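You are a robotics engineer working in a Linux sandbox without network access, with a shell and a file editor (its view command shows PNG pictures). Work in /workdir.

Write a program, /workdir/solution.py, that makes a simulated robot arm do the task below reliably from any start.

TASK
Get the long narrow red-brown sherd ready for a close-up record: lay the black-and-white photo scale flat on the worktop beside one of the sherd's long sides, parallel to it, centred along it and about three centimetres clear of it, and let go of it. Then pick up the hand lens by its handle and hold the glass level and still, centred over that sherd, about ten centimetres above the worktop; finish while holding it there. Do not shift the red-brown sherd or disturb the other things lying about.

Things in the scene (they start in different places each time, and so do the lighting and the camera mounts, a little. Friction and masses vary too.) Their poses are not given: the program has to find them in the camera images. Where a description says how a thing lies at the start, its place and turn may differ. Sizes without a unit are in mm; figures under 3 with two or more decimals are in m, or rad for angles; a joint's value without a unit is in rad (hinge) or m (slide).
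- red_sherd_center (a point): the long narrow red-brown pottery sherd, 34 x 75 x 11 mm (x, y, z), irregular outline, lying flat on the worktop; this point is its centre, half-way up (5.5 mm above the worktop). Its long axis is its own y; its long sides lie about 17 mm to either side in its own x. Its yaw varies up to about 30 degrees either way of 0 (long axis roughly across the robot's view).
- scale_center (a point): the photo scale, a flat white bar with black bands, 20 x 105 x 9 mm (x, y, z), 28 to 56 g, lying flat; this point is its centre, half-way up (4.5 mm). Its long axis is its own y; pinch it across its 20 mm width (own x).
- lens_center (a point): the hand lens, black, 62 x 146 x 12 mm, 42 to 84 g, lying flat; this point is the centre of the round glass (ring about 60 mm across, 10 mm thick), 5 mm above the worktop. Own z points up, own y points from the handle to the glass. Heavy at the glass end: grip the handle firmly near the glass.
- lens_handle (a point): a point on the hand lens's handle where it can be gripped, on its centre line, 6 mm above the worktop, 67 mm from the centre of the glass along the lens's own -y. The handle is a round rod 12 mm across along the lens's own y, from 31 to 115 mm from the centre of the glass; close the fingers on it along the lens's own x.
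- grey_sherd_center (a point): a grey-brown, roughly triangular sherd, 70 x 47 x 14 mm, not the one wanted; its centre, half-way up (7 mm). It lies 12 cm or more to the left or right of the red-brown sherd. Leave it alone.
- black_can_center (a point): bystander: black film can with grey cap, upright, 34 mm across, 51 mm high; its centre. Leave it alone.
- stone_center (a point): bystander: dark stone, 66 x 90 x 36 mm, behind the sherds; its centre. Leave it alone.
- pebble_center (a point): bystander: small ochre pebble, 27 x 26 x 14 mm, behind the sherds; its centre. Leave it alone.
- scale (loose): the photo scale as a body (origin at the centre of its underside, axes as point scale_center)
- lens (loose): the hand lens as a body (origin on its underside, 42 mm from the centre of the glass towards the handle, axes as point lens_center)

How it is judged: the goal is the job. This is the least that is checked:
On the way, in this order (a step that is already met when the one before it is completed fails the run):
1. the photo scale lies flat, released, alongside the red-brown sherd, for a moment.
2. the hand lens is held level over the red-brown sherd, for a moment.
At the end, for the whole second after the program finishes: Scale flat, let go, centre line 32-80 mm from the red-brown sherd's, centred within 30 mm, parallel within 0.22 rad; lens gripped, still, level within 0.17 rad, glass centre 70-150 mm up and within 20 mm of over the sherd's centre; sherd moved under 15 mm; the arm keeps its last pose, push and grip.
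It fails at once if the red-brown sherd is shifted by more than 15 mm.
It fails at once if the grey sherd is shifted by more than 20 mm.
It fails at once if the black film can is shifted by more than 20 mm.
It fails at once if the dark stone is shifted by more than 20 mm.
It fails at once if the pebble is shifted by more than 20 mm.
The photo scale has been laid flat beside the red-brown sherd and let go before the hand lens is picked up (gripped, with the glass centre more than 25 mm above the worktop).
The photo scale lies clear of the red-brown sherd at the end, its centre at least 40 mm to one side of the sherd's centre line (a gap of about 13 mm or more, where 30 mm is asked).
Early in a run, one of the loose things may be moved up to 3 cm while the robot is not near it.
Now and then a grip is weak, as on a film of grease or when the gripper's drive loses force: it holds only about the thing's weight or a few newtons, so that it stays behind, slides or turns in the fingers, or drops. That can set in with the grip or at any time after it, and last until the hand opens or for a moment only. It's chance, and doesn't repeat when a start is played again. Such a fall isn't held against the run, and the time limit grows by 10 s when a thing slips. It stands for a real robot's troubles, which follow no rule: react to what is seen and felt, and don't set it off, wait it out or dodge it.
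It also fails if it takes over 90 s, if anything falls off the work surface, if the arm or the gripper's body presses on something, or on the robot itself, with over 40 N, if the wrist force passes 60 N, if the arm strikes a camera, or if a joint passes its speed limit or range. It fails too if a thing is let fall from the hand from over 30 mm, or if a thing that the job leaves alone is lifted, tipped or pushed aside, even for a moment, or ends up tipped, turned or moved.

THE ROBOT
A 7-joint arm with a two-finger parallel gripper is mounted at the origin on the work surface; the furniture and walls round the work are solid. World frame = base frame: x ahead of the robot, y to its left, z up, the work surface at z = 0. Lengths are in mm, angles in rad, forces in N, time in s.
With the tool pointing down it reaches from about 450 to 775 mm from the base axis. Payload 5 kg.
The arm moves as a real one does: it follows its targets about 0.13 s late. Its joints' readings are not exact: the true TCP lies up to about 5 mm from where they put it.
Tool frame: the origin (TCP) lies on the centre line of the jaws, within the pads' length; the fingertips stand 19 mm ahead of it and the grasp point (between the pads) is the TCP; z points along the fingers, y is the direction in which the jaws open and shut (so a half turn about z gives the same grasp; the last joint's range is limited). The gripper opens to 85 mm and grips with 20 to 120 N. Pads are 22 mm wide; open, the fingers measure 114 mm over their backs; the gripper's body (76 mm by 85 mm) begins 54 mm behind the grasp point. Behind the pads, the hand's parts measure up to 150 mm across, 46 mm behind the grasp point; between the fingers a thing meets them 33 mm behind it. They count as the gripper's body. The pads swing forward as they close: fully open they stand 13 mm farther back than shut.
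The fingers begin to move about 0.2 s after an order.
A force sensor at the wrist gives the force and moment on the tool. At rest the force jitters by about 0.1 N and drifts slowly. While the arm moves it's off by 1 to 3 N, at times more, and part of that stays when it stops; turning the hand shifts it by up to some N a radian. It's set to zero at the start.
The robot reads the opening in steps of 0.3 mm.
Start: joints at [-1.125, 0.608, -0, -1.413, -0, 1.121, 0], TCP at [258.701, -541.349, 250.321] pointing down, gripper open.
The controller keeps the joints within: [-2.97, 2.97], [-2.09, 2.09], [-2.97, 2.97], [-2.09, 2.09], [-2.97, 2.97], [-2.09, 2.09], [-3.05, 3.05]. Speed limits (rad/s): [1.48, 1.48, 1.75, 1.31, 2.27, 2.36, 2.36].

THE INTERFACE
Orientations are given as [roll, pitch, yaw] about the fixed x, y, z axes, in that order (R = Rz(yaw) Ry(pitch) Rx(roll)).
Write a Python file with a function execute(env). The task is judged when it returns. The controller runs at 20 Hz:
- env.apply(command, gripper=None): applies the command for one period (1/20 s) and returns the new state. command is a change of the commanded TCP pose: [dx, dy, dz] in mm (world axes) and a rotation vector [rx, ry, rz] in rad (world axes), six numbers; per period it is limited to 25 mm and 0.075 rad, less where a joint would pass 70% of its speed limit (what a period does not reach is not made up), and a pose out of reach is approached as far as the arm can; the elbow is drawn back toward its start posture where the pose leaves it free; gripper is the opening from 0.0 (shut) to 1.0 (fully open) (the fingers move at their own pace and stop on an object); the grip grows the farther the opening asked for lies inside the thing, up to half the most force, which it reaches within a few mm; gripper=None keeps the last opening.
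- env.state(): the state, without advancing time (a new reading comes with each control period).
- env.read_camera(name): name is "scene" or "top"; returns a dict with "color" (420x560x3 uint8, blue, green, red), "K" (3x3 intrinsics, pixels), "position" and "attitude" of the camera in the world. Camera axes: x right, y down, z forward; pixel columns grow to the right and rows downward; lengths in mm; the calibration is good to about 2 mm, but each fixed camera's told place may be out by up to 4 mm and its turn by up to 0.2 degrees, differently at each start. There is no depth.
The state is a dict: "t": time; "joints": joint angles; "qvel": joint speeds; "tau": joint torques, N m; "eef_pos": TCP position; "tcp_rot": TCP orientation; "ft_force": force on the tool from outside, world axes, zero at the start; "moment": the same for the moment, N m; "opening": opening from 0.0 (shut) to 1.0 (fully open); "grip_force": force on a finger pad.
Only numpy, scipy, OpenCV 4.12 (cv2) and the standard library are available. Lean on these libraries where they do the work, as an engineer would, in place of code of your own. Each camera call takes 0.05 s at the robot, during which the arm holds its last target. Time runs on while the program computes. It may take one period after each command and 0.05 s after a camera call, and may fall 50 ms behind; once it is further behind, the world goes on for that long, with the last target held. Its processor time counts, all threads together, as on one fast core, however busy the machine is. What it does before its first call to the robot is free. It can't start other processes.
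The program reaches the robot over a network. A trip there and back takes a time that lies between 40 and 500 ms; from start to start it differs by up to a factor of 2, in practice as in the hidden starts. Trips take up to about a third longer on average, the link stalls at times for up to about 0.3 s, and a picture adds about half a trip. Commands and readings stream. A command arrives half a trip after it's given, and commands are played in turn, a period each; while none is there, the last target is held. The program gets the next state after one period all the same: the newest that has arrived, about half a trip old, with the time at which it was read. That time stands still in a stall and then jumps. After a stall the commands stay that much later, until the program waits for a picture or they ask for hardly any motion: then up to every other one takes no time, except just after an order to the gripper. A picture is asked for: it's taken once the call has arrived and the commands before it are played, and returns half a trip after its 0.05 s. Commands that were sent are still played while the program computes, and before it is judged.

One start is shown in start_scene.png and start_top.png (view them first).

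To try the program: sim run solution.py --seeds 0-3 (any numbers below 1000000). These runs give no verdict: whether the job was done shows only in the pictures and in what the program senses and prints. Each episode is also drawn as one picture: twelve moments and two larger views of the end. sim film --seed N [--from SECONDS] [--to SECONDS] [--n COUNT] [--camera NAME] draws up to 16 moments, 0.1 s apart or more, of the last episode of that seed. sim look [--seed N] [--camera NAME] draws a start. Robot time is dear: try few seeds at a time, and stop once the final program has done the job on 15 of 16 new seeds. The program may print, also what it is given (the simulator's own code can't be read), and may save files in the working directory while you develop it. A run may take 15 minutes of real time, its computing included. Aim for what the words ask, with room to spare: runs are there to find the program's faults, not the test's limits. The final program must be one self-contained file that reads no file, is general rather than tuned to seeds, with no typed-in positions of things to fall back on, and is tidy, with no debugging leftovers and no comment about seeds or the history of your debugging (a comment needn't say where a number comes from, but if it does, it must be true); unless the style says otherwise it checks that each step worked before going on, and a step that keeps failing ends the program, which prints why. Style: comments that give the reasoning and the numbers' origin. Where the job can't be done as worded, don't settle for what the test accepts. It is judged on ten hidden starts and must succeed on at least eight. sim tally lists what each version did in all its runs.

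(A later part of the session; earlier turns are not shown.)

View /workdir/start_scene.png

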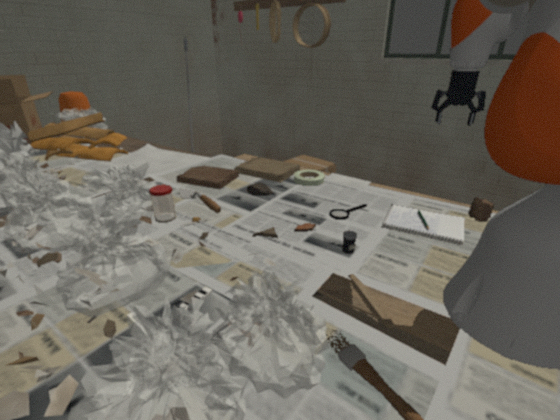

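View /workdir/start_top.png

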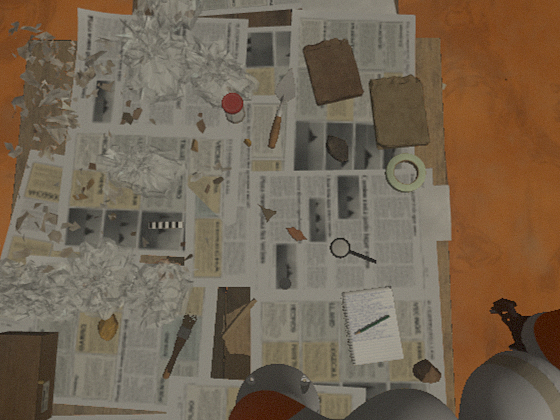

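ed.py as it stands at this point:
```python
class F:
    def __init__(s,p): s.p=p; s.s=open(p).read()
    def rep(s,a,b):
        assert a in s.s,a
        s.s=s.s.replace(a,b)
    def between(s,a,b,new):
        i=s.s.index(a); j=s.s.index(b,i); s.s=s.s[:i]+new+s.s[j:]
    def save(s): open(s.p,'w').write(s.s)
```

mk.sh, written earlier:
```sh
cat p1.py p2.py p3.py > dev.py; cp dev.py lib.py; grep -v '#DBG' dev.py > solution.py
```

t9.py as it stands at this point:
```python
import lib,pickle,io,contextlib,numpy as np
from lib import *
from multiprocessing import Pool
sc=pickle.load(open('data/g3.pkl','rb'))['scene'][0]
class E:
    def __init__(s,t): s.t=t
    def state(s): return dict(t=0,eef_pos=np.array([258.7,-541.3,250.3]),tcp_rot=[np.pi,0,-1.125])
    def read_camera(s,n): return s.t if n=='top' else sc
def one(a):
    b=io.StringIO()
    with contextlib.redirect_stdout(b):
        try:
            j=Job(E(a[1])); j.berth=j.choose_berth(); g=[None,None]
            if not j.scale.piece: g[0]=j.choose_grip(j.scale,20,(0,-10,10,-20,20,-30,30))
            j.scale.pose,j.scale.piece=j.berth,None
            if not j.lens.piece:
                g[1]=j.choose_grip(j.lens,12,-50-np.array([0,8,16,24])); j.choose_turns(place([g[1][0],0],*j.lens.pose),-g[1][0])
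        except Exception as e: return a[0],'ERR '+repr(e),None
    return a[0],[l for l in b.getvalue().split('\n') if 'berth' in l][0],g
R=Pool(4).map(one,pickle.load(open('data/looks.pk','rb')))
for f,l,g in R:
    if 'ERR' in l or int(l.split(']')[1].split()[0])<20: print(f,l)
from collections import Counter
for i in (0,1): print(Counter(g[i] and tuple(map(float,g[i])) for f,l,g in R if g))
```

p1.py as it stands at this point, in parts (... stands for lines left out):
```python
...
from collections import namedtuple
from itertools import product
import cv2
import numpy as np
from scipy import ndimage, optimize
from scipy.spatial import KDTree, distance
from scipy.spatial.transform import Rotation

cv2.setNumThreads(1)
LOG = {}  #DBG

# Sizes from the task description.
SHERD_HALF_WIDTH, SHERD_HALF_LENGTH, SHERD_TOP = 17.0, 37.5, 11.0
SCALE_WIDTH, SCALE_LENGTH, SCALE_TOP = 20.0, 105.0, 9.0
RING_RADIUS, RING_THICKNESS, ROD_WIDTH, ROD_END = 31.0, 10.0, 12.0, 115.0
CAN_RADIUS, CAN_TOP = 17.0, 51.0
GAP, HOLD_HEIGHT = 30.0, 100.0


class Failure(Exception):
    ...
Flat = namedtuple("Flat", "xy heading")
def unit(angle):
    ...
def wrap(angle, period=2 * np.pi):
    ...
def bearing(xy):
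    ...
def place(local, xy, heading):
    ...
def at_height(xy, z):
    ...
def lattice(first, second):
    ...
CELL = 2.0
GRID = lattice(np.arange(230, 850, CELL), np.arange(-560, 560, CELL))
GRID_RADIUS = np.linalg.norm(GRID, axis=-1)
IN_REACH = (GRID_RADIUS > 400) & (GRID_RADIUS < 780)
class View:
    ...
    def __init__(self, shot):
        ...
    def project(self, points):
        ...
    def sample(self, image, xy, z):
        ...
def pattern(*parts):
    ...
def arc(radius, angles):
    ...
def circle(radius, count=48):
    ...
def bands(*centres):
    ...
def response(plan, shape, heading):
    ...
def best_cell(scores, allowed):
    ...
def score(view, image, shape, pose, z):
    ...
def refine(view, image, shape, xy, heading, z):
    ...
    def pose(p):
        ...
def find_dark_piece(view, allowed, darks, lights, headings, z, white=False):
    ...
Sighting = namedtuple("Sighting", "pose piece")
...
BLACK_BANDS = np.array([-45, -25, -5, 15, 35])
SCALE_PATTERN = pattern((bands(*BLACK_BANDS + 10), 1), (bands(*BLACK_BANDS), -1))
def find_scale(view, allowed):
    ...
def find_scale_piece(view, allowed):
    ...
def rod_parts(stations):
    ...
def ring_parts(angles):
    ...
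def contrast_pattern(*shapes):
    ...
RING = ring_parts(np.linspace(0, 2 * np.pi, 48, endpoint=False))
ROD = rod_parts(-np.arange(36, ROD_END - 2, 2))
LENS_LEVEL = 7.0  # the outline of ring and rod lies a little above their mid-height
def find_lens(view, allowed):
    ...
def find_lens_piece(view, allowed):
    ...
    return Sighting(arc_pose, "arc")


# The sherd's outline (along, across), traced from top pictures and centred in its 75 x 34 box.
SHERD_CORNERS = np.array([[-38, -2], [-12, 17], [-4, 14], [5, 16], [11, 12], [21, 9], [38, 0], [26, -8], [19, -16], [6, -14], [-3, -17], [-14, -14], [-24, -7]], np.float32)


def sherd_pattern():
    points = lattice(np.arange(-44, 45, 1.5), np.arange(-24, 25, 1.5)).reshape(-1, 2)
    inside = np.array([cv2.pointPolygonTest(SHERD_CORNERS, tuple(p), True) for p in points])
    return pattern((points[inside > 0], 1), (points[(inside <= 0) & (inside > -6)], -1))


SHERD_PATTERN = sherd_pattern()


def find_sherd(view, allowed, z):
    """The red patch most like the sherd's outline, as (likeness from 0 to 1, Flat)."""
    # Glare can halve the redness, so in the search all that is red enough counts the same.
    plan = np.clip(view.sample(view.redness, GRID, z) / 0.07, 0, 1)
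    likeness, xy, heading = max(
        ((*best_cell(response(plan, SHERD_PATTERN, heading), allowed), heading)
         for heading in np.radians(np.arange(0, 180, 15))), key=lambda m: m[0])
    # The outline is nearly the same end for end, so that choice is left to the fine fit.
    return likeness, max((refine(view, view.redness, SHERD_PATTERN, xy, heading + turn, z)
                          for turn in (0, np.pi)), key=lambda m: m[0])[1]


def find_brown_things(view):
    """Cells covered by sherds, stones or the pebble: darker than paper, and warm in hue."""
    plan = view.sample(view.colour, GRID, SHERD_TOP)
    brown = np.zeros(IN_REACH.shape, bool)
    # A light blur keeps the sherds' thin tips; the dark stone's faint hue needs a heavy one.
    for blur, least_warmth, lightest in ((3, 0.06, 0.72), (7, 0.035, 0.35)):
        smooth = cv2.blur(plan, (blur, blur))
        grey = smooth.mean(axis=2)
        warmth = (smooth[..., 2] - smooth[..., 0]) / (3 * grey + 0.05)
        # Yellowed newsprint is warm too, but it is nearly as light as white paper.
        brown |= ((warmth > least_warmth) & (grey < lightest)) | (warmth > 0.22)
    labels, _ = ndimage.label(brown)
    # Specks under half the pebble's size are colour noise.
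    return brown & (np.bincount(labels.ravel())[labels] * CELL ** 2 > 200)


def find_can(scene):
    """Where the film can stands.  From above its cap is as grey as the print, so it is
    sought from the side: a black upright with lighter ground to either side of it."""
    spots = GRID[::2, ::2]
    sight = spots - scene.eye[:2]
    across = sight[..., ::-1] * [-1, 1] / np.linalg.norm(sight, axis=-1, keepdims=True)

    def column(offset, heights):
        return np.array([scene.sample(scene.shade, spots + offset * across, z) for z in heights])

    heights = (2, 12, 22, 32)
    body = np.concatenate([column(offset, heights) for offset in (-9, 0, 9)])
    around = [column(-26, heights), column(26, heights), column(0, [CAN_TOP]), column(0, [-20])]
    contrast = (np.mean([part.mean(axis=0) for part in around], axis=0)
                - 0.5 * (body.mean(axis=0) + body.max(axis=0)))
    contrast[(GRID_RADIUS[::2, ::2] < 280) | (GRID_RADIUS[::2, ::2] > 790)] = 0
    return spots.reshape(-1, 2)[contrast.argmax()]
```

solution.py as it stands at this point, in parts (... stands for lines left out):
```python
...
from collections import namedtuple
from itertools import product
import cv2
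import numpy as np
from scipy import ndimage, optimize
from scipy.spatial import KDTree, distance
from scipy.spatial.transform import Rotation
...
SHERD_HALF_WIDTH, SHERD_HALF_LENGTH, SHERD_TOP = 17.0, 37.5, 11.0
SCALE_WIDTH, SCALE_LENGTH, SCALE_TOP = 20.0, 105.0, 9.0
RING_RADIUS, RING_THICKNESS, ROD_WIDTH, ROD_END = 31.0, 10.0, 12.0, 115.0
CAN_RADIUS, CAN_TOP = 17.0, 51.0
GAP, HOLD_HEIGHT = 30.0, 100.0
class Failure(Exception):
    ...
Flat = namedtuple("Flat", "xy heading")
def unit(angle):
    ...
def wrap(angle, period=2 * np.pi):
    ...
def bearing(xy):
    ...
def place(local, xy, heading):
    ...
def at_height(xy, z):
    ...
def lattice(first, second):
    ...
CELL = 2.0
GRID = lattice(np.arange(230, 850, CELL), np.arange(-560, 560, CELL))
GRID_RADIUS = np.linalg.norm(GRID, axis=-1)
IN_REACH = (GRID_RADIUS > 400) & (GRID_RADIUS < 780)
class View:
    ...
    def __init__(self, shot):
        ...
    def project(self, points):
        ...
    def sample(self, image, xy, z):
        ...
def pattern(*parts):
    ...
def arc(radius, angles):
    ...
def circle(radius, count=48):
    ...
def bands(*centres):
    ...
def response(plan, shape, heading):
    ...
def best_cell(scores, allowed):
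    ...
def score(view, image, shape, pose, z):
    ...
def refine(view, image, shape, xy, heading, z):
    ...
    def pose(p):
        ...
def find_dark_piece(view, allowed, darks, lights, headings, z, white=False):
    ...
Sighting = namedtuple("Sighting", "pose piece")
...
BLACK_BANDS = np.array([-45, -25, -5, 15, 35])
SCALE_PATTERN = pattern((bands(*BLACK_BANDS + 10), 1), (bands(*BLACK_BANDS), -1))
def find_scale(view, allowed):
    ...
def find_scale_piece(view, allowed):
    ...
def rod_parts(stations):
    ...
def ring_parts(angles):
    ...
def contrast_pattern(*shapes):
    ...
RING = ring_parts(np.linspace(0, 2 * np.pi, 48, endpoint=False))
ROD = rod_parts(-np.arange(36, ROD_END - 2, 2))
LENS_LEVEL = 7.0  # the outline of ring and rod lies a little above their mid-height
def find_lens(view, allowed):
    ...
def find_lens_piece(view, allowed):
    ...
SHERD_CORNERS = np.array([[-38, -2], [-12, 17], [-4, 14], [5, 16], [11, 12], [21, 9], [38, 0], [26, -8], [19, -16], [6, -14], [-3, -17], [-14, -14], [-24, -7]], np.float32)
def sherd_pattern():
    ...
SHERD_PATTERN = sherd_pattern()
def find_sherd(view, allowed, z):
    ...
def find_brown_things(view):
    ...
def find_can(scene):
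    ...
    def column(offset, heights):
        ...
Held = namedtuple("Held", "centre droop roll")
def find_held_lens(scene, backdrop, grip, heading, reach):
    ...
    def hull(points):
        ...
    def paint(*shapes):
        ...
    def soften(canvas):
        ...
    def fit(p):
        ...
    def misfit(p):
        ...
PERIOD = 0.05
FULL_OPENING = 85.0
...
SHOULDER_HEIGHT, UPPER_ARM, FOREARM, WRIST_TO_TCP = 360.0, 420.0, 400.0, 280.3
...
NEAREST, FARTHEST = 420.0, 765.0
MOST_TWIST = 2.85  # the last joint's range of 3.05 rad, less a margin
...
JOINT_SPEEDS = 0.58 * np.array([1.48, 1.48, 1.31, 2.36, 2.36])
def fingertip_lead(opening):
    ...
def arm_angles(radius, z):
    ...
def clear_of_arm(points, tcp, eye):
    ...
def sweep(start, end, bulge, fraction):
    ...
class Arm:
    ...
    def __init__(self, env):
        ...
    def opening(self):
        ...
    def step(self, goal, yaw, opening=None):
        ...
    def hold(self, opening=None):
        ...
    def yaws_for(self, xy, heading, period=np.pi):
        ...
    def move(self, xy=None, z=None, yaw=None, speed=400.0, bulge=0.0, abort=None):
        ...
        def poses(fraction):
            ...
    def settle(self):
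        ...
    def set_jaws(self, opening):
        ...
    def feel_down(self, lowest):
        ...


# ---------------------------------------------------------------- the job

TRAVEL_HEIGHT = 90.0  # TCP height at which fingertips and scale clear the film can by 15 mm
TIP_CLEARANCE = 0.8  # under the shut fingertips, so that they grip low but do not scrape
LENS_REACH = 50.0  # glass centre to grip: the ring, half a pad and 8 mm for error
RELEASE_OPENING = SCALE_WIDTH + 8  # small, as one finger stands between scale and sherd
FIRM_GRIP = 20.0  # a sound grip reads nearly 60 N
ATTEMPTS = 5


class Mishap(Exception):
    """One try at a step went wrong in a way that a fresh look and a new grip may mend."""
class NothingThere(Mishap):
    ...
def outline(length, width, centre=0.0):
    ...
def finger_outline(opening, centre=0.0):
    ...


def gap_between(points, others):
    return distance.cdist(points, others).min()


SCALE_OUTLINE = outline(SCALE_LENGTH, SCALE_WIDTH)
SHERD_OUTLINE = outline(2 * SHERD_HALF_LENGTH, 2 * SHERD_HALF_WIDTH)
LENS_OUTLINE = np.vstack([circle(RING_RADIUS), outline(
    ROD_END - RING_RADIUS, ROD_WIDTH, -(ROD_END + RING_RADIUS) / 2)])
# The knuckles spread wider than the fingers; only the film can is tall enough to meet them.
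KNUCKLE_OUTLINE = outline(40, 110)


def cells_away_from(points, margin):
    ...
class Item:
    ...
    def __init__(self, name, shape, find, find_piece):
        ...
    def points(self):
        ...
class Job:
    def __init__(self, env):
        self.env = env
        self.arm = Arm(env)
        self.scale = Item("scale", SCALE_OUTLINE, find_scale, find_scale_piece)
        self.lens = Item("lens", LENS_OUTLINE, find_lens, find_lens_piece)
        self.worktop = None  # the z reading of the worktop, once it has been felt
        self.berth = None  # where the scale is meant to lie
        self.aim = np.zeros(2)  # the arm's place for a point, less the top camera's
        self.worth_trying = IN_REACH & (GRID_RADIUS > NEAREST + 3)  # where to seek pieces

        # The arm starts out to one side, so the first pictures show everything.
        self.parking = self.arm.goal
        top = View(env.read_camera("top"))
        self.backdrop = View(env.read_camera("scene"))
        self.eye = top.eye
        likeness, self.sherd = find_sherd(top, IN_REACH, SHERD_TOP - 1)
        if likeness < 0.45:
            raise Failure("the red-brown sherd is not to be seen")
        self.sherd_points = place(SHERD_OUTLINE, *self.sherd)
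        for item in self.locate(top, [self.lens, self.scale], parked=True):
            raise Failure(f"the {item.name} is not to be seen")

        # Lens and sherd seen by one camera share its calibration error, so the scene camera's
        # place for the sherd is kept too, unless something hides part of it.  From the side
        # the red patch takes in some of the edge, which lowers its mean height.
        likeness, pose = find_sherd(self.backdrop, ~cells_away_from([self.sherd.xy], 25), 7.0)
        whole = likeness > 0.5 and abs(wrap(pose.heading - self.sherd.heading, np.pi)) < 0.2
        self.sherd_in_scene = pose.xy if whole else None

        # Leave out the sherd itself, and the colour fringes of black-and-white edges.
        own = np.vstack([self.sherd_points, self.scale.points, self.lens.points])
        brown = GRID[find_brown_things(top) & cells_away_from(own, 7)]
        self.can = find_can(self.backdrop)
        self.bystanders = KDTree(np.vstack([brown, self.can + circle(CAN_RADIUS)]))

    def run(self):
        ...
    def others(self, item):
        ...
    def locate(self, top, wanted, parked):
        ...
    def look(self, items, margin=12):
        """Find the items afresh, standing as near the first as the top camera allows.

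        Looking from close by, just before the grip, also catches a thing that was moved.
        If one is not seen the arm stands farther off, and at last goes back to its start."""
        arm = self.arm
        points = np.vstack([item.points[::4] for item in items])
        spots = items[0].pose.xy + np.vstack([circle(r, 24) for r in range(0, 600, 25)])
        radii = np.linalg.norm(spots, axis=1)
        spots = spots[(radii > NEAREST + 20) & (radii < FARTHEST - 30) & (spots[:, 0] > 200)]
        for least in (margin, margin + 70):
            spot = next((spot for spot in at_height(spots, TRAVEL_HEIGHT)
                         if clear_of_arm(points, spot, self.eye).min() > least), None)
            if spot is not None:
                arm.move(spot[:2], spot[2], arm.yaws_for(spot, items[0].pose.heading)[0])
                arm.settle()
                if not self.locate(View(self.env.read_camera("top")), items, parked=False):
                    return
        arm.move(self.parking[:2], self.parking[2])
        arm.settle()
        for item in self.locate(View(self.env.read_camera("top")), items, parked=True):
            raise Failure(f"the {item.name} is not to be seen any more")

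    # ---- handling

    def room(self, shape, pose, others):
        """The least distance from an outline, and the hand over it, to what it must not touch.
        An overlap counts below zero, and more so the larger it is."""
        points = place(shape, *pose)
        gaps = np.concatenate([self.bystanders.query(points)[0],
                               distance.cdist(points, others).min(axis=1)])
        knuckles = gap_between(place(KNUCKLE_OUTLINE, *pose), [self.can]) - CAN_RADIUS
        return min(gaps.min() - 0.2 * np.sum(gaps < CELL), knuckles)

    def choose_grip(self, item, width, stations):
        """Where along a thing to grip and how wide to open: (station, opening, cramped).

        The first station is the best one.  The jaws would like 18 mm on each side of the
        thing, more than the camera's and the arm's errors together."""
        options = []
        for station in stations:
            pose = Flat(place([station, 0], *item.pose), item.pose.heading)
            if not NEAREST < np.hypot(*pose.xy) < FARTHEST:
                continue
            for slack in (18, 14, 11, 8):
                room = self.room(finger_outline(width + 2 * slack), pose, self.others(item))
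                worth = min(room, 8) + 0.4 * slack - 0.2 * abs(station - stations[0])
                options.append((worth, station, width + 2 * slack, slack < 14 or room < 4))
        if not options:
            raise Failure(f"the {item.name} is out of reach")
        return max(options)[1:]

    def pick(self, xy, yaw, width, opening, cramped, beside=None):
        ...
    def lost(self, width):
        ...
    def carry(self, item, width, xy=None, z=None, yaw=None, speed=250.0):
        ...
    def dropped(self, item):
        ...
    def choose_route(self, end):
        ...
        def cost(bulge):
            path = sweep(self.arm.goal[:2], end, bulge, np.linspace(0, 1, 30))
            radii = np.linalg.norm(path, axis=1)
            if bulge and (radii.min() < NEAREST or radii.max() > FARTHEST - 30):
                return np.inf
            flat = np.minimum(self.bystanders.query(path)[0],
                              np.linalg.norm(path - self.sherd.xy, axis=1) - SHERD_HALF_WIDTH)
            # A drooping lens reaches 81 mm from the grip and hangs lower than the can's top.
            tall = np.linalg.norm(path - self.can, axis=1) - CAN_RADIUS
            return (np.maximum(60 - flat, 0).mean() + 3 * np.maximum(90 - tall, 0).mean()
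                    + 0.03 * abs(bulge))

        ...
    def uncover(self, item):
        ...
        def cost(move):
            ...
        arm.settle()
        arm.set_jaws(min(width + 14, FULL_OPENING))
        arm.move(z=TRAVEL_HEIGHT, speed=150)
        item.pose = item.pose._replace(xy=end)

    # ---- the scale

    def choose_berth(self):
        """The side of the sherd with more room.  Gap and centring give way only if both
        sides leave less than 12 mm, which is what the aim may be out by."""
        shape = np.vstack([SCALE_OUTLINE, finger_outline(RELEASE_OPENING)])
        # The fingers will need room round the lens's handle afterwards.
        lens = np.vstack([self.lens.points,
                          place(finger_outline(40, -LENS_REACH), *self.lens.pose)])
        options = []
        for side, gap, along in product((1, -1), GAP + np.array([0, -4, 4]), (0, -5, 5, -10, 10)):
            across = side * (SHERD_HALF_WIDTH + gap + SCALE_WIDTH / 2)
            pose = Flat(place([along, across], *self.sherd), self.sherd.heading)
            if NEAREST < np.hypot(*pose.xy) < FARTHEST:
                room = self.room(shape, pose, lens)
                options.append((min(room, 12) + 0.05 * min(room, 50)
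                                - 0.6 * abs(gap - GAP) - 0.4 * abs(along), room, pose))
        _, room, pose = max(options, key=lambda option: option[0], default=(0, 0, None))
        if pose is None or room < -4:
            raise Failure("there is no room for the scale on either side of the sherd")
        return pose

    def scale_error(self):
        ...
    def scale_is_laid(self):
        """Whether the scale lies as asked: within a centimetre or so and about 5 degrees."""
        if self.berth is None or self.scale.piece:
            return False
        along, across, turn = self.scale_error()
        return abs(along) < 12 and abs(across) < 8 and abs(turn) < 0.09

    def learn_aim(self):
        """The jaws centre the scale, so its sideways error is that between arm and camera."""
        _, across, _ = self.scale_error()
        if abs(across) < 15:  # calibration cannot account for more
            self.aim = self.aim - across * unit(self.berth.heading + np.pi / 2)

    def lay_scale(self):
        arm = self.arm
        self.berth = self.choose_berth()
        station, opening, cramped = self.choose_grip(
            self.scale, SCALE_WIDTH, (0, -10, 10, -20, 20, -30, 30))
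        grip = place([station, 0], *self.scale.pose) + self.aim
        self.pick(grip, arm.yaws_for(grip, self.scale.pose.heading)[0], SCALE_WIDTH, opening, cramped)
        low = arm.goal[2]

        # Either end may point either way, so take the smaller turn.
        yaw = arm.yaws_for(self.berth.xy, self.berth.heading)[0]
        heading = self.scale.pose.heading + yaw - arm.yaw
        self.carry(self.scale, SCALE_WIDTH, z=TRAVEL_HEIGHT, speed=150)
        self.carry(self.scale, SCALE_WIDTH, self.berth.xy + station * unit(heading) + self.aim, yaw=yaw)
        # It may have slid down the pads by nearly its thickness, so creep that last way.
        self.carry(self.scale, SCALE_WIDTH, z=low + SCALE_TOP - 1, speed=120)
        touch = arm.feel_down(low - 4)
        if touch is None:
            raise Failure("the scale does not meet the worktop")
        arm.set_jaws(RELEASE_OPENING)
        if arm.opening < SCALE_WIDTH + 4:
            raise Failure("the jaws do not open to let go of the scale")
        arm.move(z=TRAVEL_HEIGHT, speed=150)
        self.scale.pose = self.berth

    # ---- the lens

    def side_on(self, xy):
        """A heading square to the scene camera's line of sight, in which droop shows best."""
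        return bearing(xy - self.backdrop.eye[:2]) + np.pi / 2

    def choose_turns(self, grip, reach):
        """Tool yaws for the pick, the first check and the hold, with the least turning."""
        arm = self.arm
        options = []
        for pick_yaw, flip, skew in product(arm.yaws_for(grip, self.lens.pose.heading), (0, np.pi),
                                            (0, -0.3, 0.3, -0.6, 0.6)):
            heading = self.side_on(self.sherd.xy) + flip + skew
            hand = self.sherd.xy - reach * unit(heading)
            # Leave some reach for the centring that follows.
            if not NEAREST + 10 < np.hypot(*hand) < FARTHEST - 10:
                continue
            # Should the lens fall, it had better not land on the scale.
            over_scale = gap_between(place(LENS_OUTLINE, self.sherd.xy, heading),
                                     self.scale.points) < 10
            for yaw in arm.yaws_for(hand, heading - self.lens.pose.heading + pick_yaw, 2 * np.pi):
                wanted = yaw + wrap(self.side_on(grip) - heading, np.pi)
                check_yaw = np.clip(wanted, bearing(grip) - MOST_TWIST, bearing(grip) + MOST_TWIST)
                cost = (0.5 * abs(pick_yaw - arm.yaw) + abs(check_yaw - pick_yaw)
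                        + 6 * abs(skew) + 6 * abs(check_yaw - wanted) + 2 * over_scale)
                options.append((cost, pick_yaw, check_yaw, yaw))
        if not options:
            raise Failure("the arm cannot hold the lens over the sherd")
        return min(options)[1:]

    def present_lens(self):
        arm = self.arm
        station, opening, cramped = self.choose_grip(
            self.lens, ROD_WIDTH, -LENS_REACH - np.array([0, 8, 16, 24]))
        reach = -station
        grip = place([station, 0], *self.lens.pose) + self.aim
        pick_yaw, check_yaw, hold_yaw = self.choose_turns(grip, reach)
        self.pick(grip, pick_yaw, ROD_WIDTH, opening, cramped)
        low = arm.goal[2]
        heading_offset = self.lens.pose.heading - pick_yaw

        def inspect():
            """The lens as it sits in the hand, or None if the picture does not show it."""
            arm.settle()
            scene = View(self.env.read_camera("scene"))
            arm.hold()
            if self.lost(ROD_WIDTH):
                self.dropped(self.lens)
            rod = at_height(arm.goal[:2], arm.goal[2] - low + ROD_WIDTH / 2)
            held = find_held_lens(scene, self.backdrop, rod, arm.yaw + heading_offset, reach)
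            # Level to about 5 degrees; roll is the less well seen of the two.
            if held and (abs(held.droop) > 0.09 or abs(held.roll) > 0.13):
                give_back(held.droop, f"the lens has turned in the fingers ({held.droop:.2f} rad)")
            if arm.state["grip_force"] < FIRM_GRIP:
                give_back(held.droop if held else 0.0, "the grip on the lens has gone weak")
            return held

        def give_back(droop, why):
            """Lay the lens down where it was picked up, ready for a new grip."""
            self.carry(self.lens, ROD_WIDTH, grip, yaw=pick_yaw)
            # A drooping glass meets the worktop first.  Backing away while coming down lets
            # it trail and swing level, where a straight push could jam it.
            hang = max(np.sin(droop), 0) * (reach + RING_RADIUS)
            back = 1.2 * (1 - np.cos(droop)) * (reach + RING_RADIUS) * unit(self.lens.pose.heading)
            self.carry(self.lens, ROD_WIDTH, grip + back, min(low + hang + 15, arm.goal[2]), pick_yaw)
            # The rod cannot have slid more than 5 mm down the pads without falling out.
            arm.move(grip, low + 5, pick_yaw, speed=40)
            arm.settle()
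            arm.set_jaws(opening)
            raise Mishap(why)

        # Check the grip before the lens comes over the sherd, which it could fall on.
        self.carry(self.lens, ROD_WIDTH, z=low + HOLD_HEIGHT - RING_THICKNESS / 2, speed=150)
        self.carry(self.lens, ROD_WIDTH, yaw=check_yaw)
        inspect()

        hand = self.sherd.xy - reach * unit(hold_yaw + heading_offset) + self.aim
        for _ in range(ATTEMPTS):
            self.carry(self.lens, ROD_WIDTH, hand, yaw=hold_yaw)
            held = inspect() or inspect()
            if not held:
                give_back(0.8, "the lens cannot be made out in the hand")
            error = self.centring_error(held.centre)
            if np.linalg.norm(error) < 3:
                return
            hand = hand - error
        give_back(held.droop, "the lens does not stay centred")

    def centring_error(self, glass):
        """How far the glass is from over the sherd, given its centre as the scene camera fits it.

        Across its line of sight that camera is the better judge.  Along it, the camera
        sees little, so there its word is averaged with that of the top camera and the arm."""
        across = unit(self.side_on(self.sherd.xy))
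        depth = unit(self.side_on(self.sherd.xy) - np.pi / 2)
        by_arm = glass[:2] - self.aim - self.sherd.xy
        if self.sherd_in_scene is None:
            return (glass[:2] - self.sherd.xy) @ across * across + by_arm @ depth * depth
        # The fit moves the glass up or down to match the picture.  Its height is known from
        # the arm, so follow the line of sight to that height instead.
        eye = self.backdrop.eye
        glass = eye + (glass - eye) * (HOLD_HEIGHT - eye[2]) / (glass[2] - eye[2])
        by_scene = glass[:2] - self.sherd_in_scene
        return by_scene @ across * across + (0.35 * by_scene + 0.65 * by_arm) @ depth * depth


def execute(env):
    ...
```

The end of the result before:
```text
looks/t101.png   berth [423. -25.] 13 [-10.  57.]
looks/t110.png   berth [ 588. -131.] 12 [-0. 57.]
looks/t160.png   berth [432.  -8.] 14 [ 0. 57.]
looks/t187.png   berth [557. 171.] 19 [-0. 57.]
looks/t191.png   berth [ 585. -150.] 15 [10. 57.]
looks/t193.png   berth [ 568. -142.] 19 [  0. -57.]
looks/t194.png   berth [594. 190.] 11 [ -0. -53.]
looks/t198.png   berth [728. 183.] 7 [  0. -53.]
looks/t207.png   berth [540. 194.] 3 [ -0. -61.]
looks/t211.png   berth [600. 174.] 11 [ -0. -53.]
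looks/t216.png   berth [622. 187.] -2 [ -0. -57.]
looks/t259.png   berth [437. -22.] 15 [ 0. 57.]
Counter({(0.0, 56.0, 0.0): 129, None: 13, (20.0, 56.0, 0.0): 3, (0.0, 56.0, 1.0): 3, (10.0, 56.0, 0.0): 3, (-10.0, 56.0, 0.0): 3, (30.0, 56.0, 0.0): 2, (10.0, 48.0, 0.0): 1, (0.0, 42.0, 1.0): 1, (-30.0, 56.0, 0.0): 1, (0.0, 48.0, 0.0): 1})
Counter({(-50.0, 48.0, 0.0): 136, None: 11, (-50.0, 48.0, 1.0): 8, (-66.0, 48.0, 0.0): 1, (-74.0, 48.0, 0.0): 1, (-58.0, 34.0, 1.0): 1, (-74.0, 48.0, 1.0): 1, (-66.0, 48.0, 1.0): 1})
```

```bash
cd /workdir; python3 - <<'E'
from ed import F
f=F('p3.py')
f.rep("def choose_berth(self):","def choose_berth(self, station):")
f.rep("np.vstack([SCALE_OUTLINE, finger_outline(RELEASE_OPENING)])","np.vstack([SCALE_OUTLINE, finger_outline(RELEASE_OPENING, station),\n                           finger_outline(RELEASE_OPENING, -station)])")
f.rep("        self.berth = self.choose_berth()\n","")
f.rep("(0, -10, 10, -20, 20, -30, 30))\n","(0, -10, 10, -20, 20, -30, 30))\n        self.berth = self.choose_berth(station)\n")
f.save()
E
sed -i 's/choose_berth()/choose_berth(0)/' t9.py; sh mk.sh; for s in 213 114 127 131; do sim run dev.py --seeds $s; done
```

```text
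seed 213: ran (64.67 s, 2.23 s of it while the program computed)
  peaks (forces smoothed over 0.04 s; joint_speed as a share of its limit): {'wrist_N': 29.23, 'joint_speed': 0.56}
  printed:
      t 0.0 [('scale', ([406.2, 297.0], 0.1), 'band'), ('lens', ([397.9, -223.2], 2.5), None)] missing [] sherd moved [0. 0.]
    sherd [ 617.5 -178.9] 1.3 False can [366.  68.]
      t 5.4 [('scale', ([406.1, 296.7], 0.1), 'band'), ('lens', ([403.7, -199.8], 2.5), None)] missing [] sherd moved [-0.1 -0.1]
      pick [406. 297.] 56.0 True t 5.4
      gripped 2.76 17.7 58 t 17.9
      t 23.2 [('scale', ([439.3, 180.9], 0.09), None), ('lens', ([403.7, -199.9], 2.5), None)] missing [] sherd moved [-0.2 -0.3]
      berth [ 563. -163.] 66 [ 0. 57.]
      pick [439. 181.] 56.0 False t 23.2
      gripped 2.56 17.7 60 t 29.6
    Trying again: the scale slipped out of the fingers.
      t 31.9 [('scale', ([439.5, 178.7], 0.09), None), ('lens', ([403.8, -199.9], 2.5), None)] missing [] sherd moved [-0.1 -0.1]
      scale error [296.15 210.96  -1.21]
      berth [ 563. -163.] 66 [ 0. 57.]
      pick [440. 179.] 56.0 False t 31.9
      gripped 2.57 17.7 58 t 38.2
      set down at 0.83 17.7 60 t 47.6
      t 51.1 [('scale', ([558.0, -167.3], 4.45), None), ('lens', ([403.9, -200.0], 2.49), None)] missing [] sherd moved [-0.   0.1]
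      scale error [-4.92  3.39  0.01]
      pick [ 447. -231.] 48.0 False t 51.1
      gripped 2.72 9.2 59 t 57.2
       held fit [ 5.  -1.4 -0.1  1.8] [0.03 0.21 0.97]
       held fit [ 4.9 -2.6 -0.3  1.7] [0.07 0.19 1.1 ]
      centring [-2.3 -1.5] t 63.1
    Done: the scale lies beside the sherd and the lens is held over it.
seed 213 drawn, picture: /workdir/pics/film_22_213.png
1 run
seed 114: ran (72.3 s, 3.52 s of it while the program computed)
  peaks (forces smoothed over 0.04 s; joint_speed as a share of its limit): {'wrist_N': 23.23, 'joint_speed': 0.57}
  printed:
      t 0.0 [('scale', ([360.6, -422.3], 0.2), None), ('lens', ([354.0, 238.0], 1.31), 'rod')] missing [] sherd moved [0. 0.]
    sherd [480.6 -75.5] 1.71 [5.1 8.9] can [382.  24.]
      t 4.1 [('scale', ([360.5, -422.3], 0.2), None), ('lens', ([354.0, 238.0], 1.31), 'rod')] missing [] sherd moved [-0.  -0.2]
      berth [537. -68.] 75 [  0. -57.]
      pick [ 360. -422.] 56.0 False t 4.1
      gripped 3.0 17.7 59 t 17.1
      set down at 0.21 17.7 59 t 28.4
      t 32.1 [('scale', ([525.9, -62.2], 1.73), None), ('lens', ([380.0, 252.0], 1.31), 'rod')] missing [] sherd moved [ 0.1 -0.3]
      scale error [ 6.8  10.27  0.02]
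      berth [537. -68.] 75 [  0. -57.]
      pick [535. -51.] 56.0 True t 32.1
    Trying again: a fingertip came down on something.
      t 40.8 [('scale', ([525.9, -62.1], 1.73), None), ('lens', ([380.0, 252.0], 1.31), 'rod')] missing [] sherd moved [-0.  -0.1]
      scale error [ 6.89 10.3   0.02]
      berth [537. -68.] 75 [  0. -57.]
      pick [534. -51.] 56.0 True t 40.8
    Trying again: a fingertip came down on something.
      t 48.0 [('scale', ([526.0, -62.2], 1.73), None), ('lens', ([380.0, 252.0], 1.31), 'rod')] missing [] sherd moved [-0.1 -0.1]
      scale error [ 6.82 10.23  0.02]
      berth [537. -68.] 75 [  0. -57.]
      pick [536. -61.] 42.0 True t 48.0
    Trying again: a fingertip came down on something.
      t 59.0 [('scale', ([525.9, -62.2], 1.72), None), ('lens', ([380.0, 252.0], 1.31), 'rod')] missing [] sherd moved [0.1 0.2]
      scale error [6.81e+00 1.03e+01 1.00e-02]
      berth [537. -68.] 75 [  0. -57.]
      pick [536. -61.] 42.0 True t 59.0
    Trying again: a fingertip came down on something.
      t 70.1 [('scale', ([525.9, -62.2], 1.73), None), ('lens', ([380.0, 252.0], 1.31), 'rod')] missing [] sherd moved [ 0.1 -0. ]
      scale error [6.860e+00 1.033e+01 1.000e-02]
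    Stopped: the scale is not in place after 5 tries.
seed 114 drawn, picture: /workdir/pics/film_23_114.png
1 run
seed 127: ran (70.93 s, 3.75 s of it while the program computed)
  peaks (forces smoothed over 0.04 s; joint_speed as a share of its limit): {'wrist_N': 24.97, 'joint_speed': 0.53}
  printed:
      t 0.0 [('scale', ([590.7, -259.8], 5.9), None), ('lens', ([418.0, 438.0], 4.71), 'arc')] missing [] sherd moved [0. 0.]
    sherd [552.   10.4] 2.08 [-3.9 -1.5] can [330. -44.]
      t 3.8 [('scale', ([590.8, -259.5], 5.9), None), ('lens', ([418.0, 438.0], 4.71), 'arc')] missing [] sherd moved [-0.1 -0. ]
      berth [602.  38.] 91 [  0. -57.]
      pick [ 591. -260.] 56.0 False t 3.8
      gripped 3.46 17.7 59 t 15.4
      set down at 0.03 17.7 59 t 24.7
      t 28.4 [('scale', ([601.5, 34.4], 5.21), None), ('lens', ([404.0, 442.0], 5.24), 'arc')] missing [] sherd moved [-0. -0.]
      scale error [-3.05  2.13 -0.01]
      pick [406. 443.] 85.0 True t 28.4
    Trying again: a fingertip came down on something.
      t 35.5 [('scale', ([601.5, 34.4], 5.22), None), ('lens', ([404.0, 442.0], 5.24), 'arc')] missing [] sherd moved [-0.1  0.1]
      scale error [-3.11  2.09 -0.  ]
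      pick [406. 443.] 85.0 True t 35.5
      gripped 3.78 57.3 58 t 49.8
      t 55.2 [('scale', ([601.6, 34.5], 5.21), None), ('lens', ([450.8, 325.1], 0.81), None)] missing [] sherd moved [0.  0.3]
      scale error [-3.07  1.95 -0.01]
      pick [402. 272.] 48.0 False t 55.2
      gripped 2.59 9.2 59 t 64.2
       held fit [-6.7 -0.   0.6  0.7] [0.04 0.36 1.06]
       held fit [-7.6 -0.8  0.4  0.2] [0.05 0.35 1.07]
        by arm -7.6 -0.0 by scene -1.5 0.5
      centring [-1.1 -1. ] t 69.3
    Done: the scale lies beside the sherd and the lens is held over it.
seed 127 drawn, picture: /workdir/pics/film_24_127.png
1 run
seed 131: ran (59.09 s, 2.33 s of it while the program computed)
  peaks (forces smoothed over 0.04 s; joint_speed as a share of its limit): {'wrist_N': 32.06, 'joint_speed': 0.53}
  printed:
      t 0.0 [('scale', ([419.0, -230.2], 1.14), None), ('lens', ([438.0, 328.0], 0.0), 'ring')] missing [] sherd moved [0. 0.]
    sherd [580.2  95. ] 1.08 [-1.9  5.6] can [350.   0.]
      t 3.0 [('scale', ([419.2, -230.2], 1.13), None), ('lens', ([438.0, 328.0], 0.0), 'ring')] missing [] sherd moved [-0.1 -0.2]
      berth [530. 122.] 80 [-0. 57.]
      pick [ 419. -230.] 56.0 False t 3.0
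      gripped 2.56 18.3 50 t 13.5
      set down at -0.67 19.5 14 t 22.1
      t 25.9 [('scale', ([529.2, 120.6], 1.07), None), ('lens', ([438.0, 328.0], 4.71), 'arc')] missing [] sherd moved [0.2 0.3]
      scale error [-1.24  0.01 -0.01]
      pick [438. 328.] 85.0 True t 25.9
      gripped 3.13 57.6 57 t 39.0
      t 44.1 [('scale', ([529.5, 120.4], 1.08), None), ('lens', ([492.0, 212.8], 5.97), None)] missing [] sherd moved [0.1 0.2]
      scale error [-1.3 -0.3 -0. ]
      pick [444. 228.] 48.0 False t 44.1
      gripped 2.73 9.2 58 t 51.2
       held fit [-2.3 -2.3  1.4  0.3] [0.04 0.22 1.08]
       held fit [-2.5 -3.5  0.6 -1. ] [0.03 0.24 1.08]
        by arm -2.5 -0.0 by scene -5.0 -0.7
      centring [-3.8 -3.2] t 56.5
       held fit [-2.7 -3.4  0.5 -0.6] [0.03 0.24 1.09]
        by arm 2.3 0.2 by scene -0.2 -0.1
      centring [-0.1 -0.2] t 57.6
    Done: the scale lies beside the sherd and the lens is held over it.
seed 131 drawn, picture: /workdir/pics/film_25_131.png
1 run
```

```bash
cd /workdir; python3 - <<'E'
from ed import F
f=F('p1.py')
f.rep('''"""Cells covered by sherds, stones or the pebble: darker than paper, and warm in hue."""''','''"""Cells that are darker than paper and warm in hue, as two masks: all of them, and those
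    in patches as big as the grey sherd or the stone.  The rest are the pebble, scraps and
    bare wood, which cannot be told apart from above."""''')
f.between("    # Specks under half","def find_can",'''    areas = np.bincount(labels.ravel()) * CELL ** 2
    spans = np.array([0] + [max(side.stop - side.start for side in box) * CELL
                            for box in ndimage.find_objects(labels)])
    # Specks under half the pebble's size are colour noise; the stone is 90 mm long.
    return brown & (areas > 200)[labels], brown & ((areas > 700) & (spans < 110))[labels]


''')
f.between("def sherd_pattern","def find_sherd",'''def sherd_points(least, most):
    """Points that lie between `least` and `most` mm outside the sherd's outline."""
    points = lattice(np.arange(-44, 45, 1.5), np.arange(-24, 25, 1.5)).reshape(-1, 2)
    outside = np.array([-cv2.pointPolygonTest(SHERD_CORNERS, tuple(p), True) for p in points])
    return points[(outside >= least) & (outside < most)]


SHERD_PATTERN = pattern((sherd_points(-np.inf, 0), 1), (sherd_points(0, 6), -1))


''')
f.s=f.s.replace("sherd_points(","round_sherd(")
f.rep("SHERD_HALF_WIDTH, SHERD_HALF_LENGTH, SHERD_TOP = 17.0, 37.5, 11.0","SHERD_HALF_WIDTH, SHERD_TOP = 17.0, 11.0")
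f.save()
f=F('p3.py')
f.rep("SHERD_OUTLINE = outline(2 * SHERD_HALF_LENGTH, 2 * SHERD_HALF_WIDTH)","SHERD_OUTLINE = round_sherd(-np.inf, 1)")
f.rep("RELEASE_OPENING = SCALE_WIDTH + 8","RELEASE_OPENING = SCALE_WIDTH + 6")
f.rep("arm.opening < SCALE_WIDTH + 4:","arm.opening < SCALE_WIDTH + 3:")
f.rep('''        self.sherd_in_scene = pose.xy if whole else None
''','''        self.sherd_in_scene = pose.xy if whole else None
        if whole:
            # The cameras' errors are independent.  Across its line of sight the scene camera
            # is about as good as the top one; along it, its error is some 2.5 times as large.
            across, depth = self.scene_axes()
            difference = pose.xy - self.sherd.xy
            self.aim = 0.5 * (difference @ across) * across + 0.15 * (difference @ depth) * depth
''')
f.between("        brown = GRID[find_brown_things","        print(\"sherd\"",'''        elsewhere = cells_away_from(own, 7)
        self.can = find_can(self.backdrop)
        self.clutter, self.bystanders = (
            KDTree(np.vstack([GRID[mask & elsewhere], self.can + circle(CAN_RADIUS)]))
            for mask in find_brown_things(top))
''')
f.between("    def room(","    def choose_grip",'''    def room(self, shape, pose, others):
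        """The least distance from an outline, and the hand over it, to what it must not touch.

        Coming within 4 mm of a known thing takes it steeply below zero, down to -20.  Lying
        on clutter, which may well be flat, takes it only a little below."""
        points = place(shape, *pose)
        known = min(self.bystanders.query(points)[0].min(), gap_between(points, others),
                    gap_between(place(KNUCKLE_OUTLINE, *pose), [self.can]) - CAN_RADIUS)
        clutter = self.clutter.query(points)[0]
        return min(known - 5 * max(4 - known, 0), clutter.min() - 10 * np.mean(clutter < CELL))

''')
f.rep('''        thing, more than the camera's and the arm's errors together."""
''','''        thing, more than the camera's and the arm's errors together.  Narrower than 11 mm is
        considered only once a set-down has shown how large those errors are."""
''')
f.rep('''            for slack in (18, 14, 11, 8):
                room = self.room(finger_outline(width + 2 * slack), pose, self.others(item))
''','''            for slack in (18, 14, 11, 8, 5) if self.aim_checked else (18, 14, 11):
                fingers = finger_outline(width + 2 * slack)
                if gap_between(place(fingers, *pose), self.sherd_points) < 3:
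                    continue
                room = self.room(fingers, pose, self.others(item))
''')
f.rep('''f"the {item.name} is out of reach"''','''f"the {item.name} is out of reach, or too near the sherd to grip"''')
f.rep("        self.worth_trying =","        self.aim_checked = False\n        self.lens_home = None  # where the lens first lay whole: a safe place to put it down\n        self.worth_trying =") if False else None
f.rep("        self.worth_trying = IN_REACH","        self.aim_checked = False\n        self.lens_home = None  # where the lens was first gripped: a safe place to put it down\n        self.worth_trying = IN_REACH")
f.rep('''unit(self.berth.heading + np.pi / 2)

    def lay''','''unit(self.berth.heading + np.pi / 2)
            self.aim_checked = True

    def lay''')
f.rep("flat = np.minimum(self.bystanders.query","flat = np.minimum(self.clutter.query")
f.rep("(0, -10, 10, -20, 20, -30, 30))","(0, -10, 10, -20, 20, -30, 30, -40, 40))")
f.rep("room < -4:","room < -10:")
f.rep("within a centimetre or so and about 5 degrees","its gap right to a centimetre, and to 5 degrees")
f.rep("abs(along) < 12 and abs(across) < 8","abs(along) < 14 and abs(across) < 10")
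f.between("        # It may have slid down the pads","        print(\"  set down",'''        # It may have slid down the pads by nearly its thickness, and with a poor aim a finger
        # could meet the sherd, so creep from above both.
        self.carry(self.scale, SCALE_WIDTH, z=low + SHERD_TOP + 1, speed=120)
        touch = arm.feel_down(low - 4)
        if touch and touch > low + SCALE_TOP - 1:
            # Too early for the scale itself: step away from the sherd and try once more.
            outward = self.berth.xy - self.sherd.xy
            shift = 8 * outward / np.linalg.norm(outward)
            self.aim = self.aim + shift
            arm.move(z=touch + 2)
            arm.move(arm.goal[:2] + shift, yaw=yaw, speed=40)
            touch = arm.feel_down(low - 4)
''')
f.rep('''    def choose_turns(''','''    def scene_axes(self):
        """Unit vectors across and along the scene camera's line of sight to the sherd."""
        return unit(self.side_on(self.sherd.xy) - np.array([0, np.pi / 2])).T

    def choose_turns(''')
f.rep('''        across = unit(self.side_on(self.sherd.xy))
        depth = unit(self.side_on(self.sherd.xy) - np.pi / 2)
''','''        across, depth = self.scene_axes()
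''')
f.rep('''        heading_offset = self.lens.pose.heading - pick_yaw
''','''        heading_offset = self.lens.pose.heading - pick_yaw
        self.lens_home = self.lens_home or self.lens.pose
''')
f.between('''            """Lay the lens down where''','''            arm.settle()
            arm.set_jaws(opening)''','''            """Lay the lens down in its first place, ready for a new grip."""
            home = place([station, 0], *self.lens_home) + self.aim
            twist = wrap(self.lens_home.heading - heading_offset - bearing(home))
            yaw = bearing(home) + np.clip(twist, -MOST_TWIST, MOST_TWIST)
            self.carry(self.lens, ROD_WIDTH, home, yaw=yaw)
            self.lens.pose = self.lens_home
            # A drooping glass meets the worktop first.  Backing away while coming down lets
            # it trail and swing level, where a straight push could jam it.
            lever = reach + RING_RADIUS
            ahead = home + 1.2 * (1 - np.cos(droop)) * lever * unit(yaw + heading_offset)
            ahead *= np.clip(np.hypot(*ahead), NEAREST, FARTHEST) / np.hypot(*ahead)
            above = min(low + abs(np.sin(droop)) * lever + 15, arm.goal[2])
            self.carry(self.lens, ROD_WIDTH, ahead, above, yaw)
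            # The rod cannot have slid more than 5 mm down the pads without falling out.
            arm.move(home, low + 5, yaw, speed=40)
''')
f.save()
E
sh mk.sh; python3 t9.py
cat > harness.py <<'E'


_execute = execute
def execute(env):
    """Development only: loosen our own gripper for a moment to exercise the recovery code."""
    MODE = "@MODE@"
    orig = Job.carry; st = {"n": 0, "left": 0, "wait": -1, "done": False}
    class W:
        state = staticmethod(env.state); read_camera = staticmethod(env.read_camera)
        def apply(s, c, g=None):
            if st["wait"] > 0: st["wait"] -= 1
            elif st["wait"] == 0:
                st["left"] -= 1; g = st["to"] / 85
                if st["left"] == 0: st["wait"] = -1; g = 0.0
            return env.apply(c, g)
    def carry(self, item, width, xy=None, *a, **k):
        if xy is not None and not st["done"] and item.name == MODE.split()[0]:
            _, w, n, to = MODE.split(); st.update(done=True, wait=int(w), left=int(n), to=float(to))
        return orig(self, item, width, xy, *a, **k)
    Job.carry = carry
    _execute(W())
E
h(){ (cat dev.py; sed "s/@MODE@/$2/" harness.py) > h$1.py; sim run h$1.py --seeds $1; }
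sim run dev.py --seeds 114; h 8 "lens 5 8 12.0"; h 9 "scale 20 8 24"
```

```text
looks/t101.png   berth [423. -25.] 13 [-10.  57.]
looks/t110.png   berth [ 588. -131.] 12 [-0. 57.]
looks/t160.png   berth [432.  -8.] 14 [ 0. 57.]
looks/t191.png   berth [ 585. -150.] 15 [10. 57.]
looks/t193.png   berth [ 568. -142.] 19 [  0. -57.]
looks/t194.png   berth [594. 190.] 12 [ -0. -53.]
looks/t198.png   berth [728. 183.] 7 [  0. -53.]
looks/t199.png   berth [591. 196.] 14 [-5. 57.]
looks/t207.png   berth [540. 194.] 4 [ -0. -61.]
looks/t211.png   berth [600. 174.] 12 [ -0. -53.]
looks/t216.png   berth [519. 138.] 0 [ 0. 57.]
looks/t259.png   berth [437. -22.] 15 [ 0. 57.]
Counter({(0.0, 56.0, 0.0): 130, None: 13, (20.0, 56.0, 0.0): 3, (0.0, 56.0, 1.0): 3, (10.0, 56.0, 0.0): 3, (-10.0, 56.0, 0.0): 3, (30.0, 56.0, 0.0): 2, (10.0, 48.0, 0.0): 1, (-30.0, 56.0, 0.0): 1, (0.0, 48.0, 0.0): 1})
Counter({(-50.0, 48.0, 0.0): 136, None: 11, (-50.0, 48.0, 1.0): 8, (-66.0, 48.0, 0.0): 1, (-74.0, 48.0, 0.0): 1, (-58.0, 48.0, 1.0): 1, (-58.0, 34.0, 1.0): 1, (-74.0, 48.0, 1.0): 1})
seed 114: ran (68.38 s, 3.17 s of it while the program computed)
  peaks (forces smoothed over 0.04 s; joint_speed as a share of its limit): {'wrist_N': 34.12, 'joint_speed': 0.57}
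  printed:
      t 0.0 [('scale', ([360.6, -422.3], 0.2), None), ('lens', ([354.0, 238.0], 1.31), 'rod')] missing [] sherd moved [0. 0.]
    sherd [480.6 -75.5] 1.71 [5.1 8.9] can [382.  24.]
      t 4.2 [('scale', ([360.5, -422.4], 0.2), None), ('lens', ([354.0, 238.0], 1.31), 'rod')] missing [] sherd moved [-0.  -0.2]
      berth [537. -68.] 75 [  0. -57.]
      pick [ 364. -419.] 56.0 False t 4.2
      gripped 3.01 17.7 59 t 17.3
      set down at 0.24 17.7 59 t 31.1
      t 34.7 [('scale', ([530.4, -63.1], 1.7), None), ('lens', ([380.0, 252.0], 1.31), 'rod')] missing [] sherd moved [ 0.2 -0.4]
      scale error [ 5.25  5.97 -0.01]
      pick [389. 256.] 48.0 True t 34.7
      gripped 2.4 9.2 59 t 48.3
      t 53.7 [('scale', ([530.4, -63.1], 1.7), None), ('lens', ([485.5, 230.7], 1.3), None)] missing [] sherd moved [ 0.  -0.4]
      scale error [ 5.26  5.96 -0.02]
      pick [482. 186.] 48.0 False t 53.7
      gripped 2.68 9.2 59 t 59.9
       held fit [ 2.4 -1.4  0.3 -0.2] [0.04 0.23 1.05]
       held fit [ 1.9 -2.2  0.7  0.3] [0.04 0.23 1.1 ]
        by arm 1.8 0.6 by scene 2.8 2.7
      centring [3.1 0.3] t 65.4
       held fit [ 2.  -2.3  0.7 -0.1] [0.04 0.23 1.1 ]
        by arm -0.9 -0.7 by scene 0.1 1.1
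      centring [0.  0.1] t 66.8
    Done: the scale lies beside the sherd and the lens is held over it.
seed 114 drawn, picture: /workdir/pics/film_26_114.png
1 run
seed 8: ran (94.2 s, 2.05 s of it while the program computed)
  peaks (forces smoothed over 0.04 s; joint_speed as a share of its limit): {'wrist_N': 27.8, 'joint_speed': 0.5}
  printed:
      t 0.0 [('scale', ([555.6, 391.1], 1.99), None), ('lens', ([420.3, -264.9], 2.8), None)] missing [] sherd moved [0. 0.]
    sherd [506.3  86.5] 1.7 [ 5.9 -1.1] can [378.  12.]
      t 5.6 [('scale', ([576.0, 386.4], 5.13), None), ('lens', ([420.3, -265.0], 2.8), None)] missing [] sherd moved [0.  0.1]
      berth [563.  94.] 92 [ -0. -57.]
      pick [578. 387.] 56.0 False t 5.6
      gripped 3.86 17.7 59 t 19.1
      set down at -0.44 17.7 60 t 31.5
      t 35.5 [('scale', ([560.7, 104.6], 1.67), None), ('lens', ([420.4, -265.1], 2.8), None)] missing [] sherd moved [-0.1  0.1]
      scale error [10.95  0.73 -0.03]
      pick [ 470. -281.] 48.0 False t 35.5
      gripped 2.74 9.2 59 t 43.0
       held fit [-2.3  3.1 -0.1 -2.2] [0.02 0.26 0.9 ]
    Trying again: the lens slipped out of the fingers.
      t 52.0 [('scale', ([560.8, 104.6], 1.66), None), ('lens', ([516.3, -148.3], 2.8), None)] missing ['lens'] sherd moved [ 0. -0.]
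      t 53.9 [('scale', ([560.8, 104.6], 1.66), None), ('lens', ([529.8, -173.4], 0.47), None)] missing [] sherd moved [ 0. -0.]
      scale error [10.99  0.64 -0.04]
      pick [ 488. -195.] 48.0 False t 53.9
      gripped 2.89 9.2 59 t 61.1
       held fit [ 1.6  2.3 -0.1 -0.5] [0.03 0.32 1.  ]
       held fit [ 1.6 -0.1 17.3  0.4] [0.03 0.32 1.07]
    Trying again: the lens has turned in the fingers (0.35 rad).
      t 74.7 [('scale', ([560.7, 104.6], 1.66), None), ('lens', ([404.8, -265.0], 2.85), None)] missing [] sherd moved [0.1 0. ]
      scale error [10.98  0.7  -0.04]
      pick [ 455. -279.] 48.0 False t 74.7
      gripped 2.89 9.2 59 t 83.7
       held fit [-2.8  3.1  0.1 -1.8] [0.02 0.26 0.91]
       held fit [-1.4  2.8  0.3  1.5] [0.05 0.32 1.11]
        by arm -1.4 -0.0 by scene -2.8 3.3
      centring [-1.4 -2.6] t 91.1
       held fit [-2.3  3.2  0.3  0.5] [0.04 0.32 1.08]
        by arm 0.5 -1.1 by scene -0.8 2.9
      centring [-0.5 -0.7] t 92.6
    Done: the scale lies beside the sherd and the lens is held over it.
seed 8 drawn, picture: /workdir/pics/film_27_8.png
1 run
seed 9: ran (65.48 s, 1.32 s of it while the program computed)
  peaks (forces smoothed over 0.04 s; joint_speed as a share of its limit): {'wrist_N': 27.18, 'joint_speed': 0.57}
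  printed:
      t 0.0 [('scale', ([503.7, -229.7], 5.81), None), ('lens', ([452.7, 251.7], 1.87), None)] missing [] sherd moved [0. 0.]
    sherd [495.8  41.4] 2.28 [-8.8  1.7] can [382. -12.]
      t 3.2 [('scale', ([490.5, -210.0], 5.82), None), ('lens', ([452.8, 251.7], 1.86), None)] missing [] sherd moved [0. 0.]
      berth [539.  78.] 11 [  0. -57.]
      pick [ 487. -211.] 56.0 False t 3.2
      gripped 2.84 17.7 59 t 16.3
    Trying again: the scale slipped out of the fingers.
      t 21.2 [('scale', ([556.0, 27.3], 5.44), None), ('lens', ([452.8, 251.7], 1.86), None)] missing [] sherd moved [0. 0.]
      scale error [-4.982e+01  2.050e+01  2.000e-02]
      berth [459.  -3.] 8 [-10.  57.]
      pick [580.  -3.] 56.0 True t 21.2
      gripped 3.2 17.7 59 t 34.0
      set down at -0.24 17.7 59 t 45.1
      t 48.5 [('scale', ([458.9, -2.7], 5.37), None), ('lens', ([452.6, 251.8], 1.87), None)] missing [] sherd moved [-0.1  0. ]
      scale error [ 0.57 -0.29 -0.05]
      pick [464. 203.] 48.0 False t 48.5
      gripped 2.68 9.2 59 t 55.6
       held fit [ 7.7 -1.6 -0.2 -0.6] [0.05 0.24 1.06]
       held fit [ 8.3 -1.7 -0.2  0.9] [0.04 0.2  1.06]
        by arm -8.3 0.0 by scene -5.4 4.5
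      centring [-3.6 -4.4] t 62.4
       held fit [ 8.9 -1.   0.4  0.8] [0.05 0.22 1.07]
        by arm -3.4 -1.6 by scene -0.6 3.0
      centring [-0.5 -0.3] t 63.9
    Done: the scale lies beside the sherd and the lens is held over it.
seed 9 drawn, picture: /workdir/pics/film_28_9.png
1 run
```

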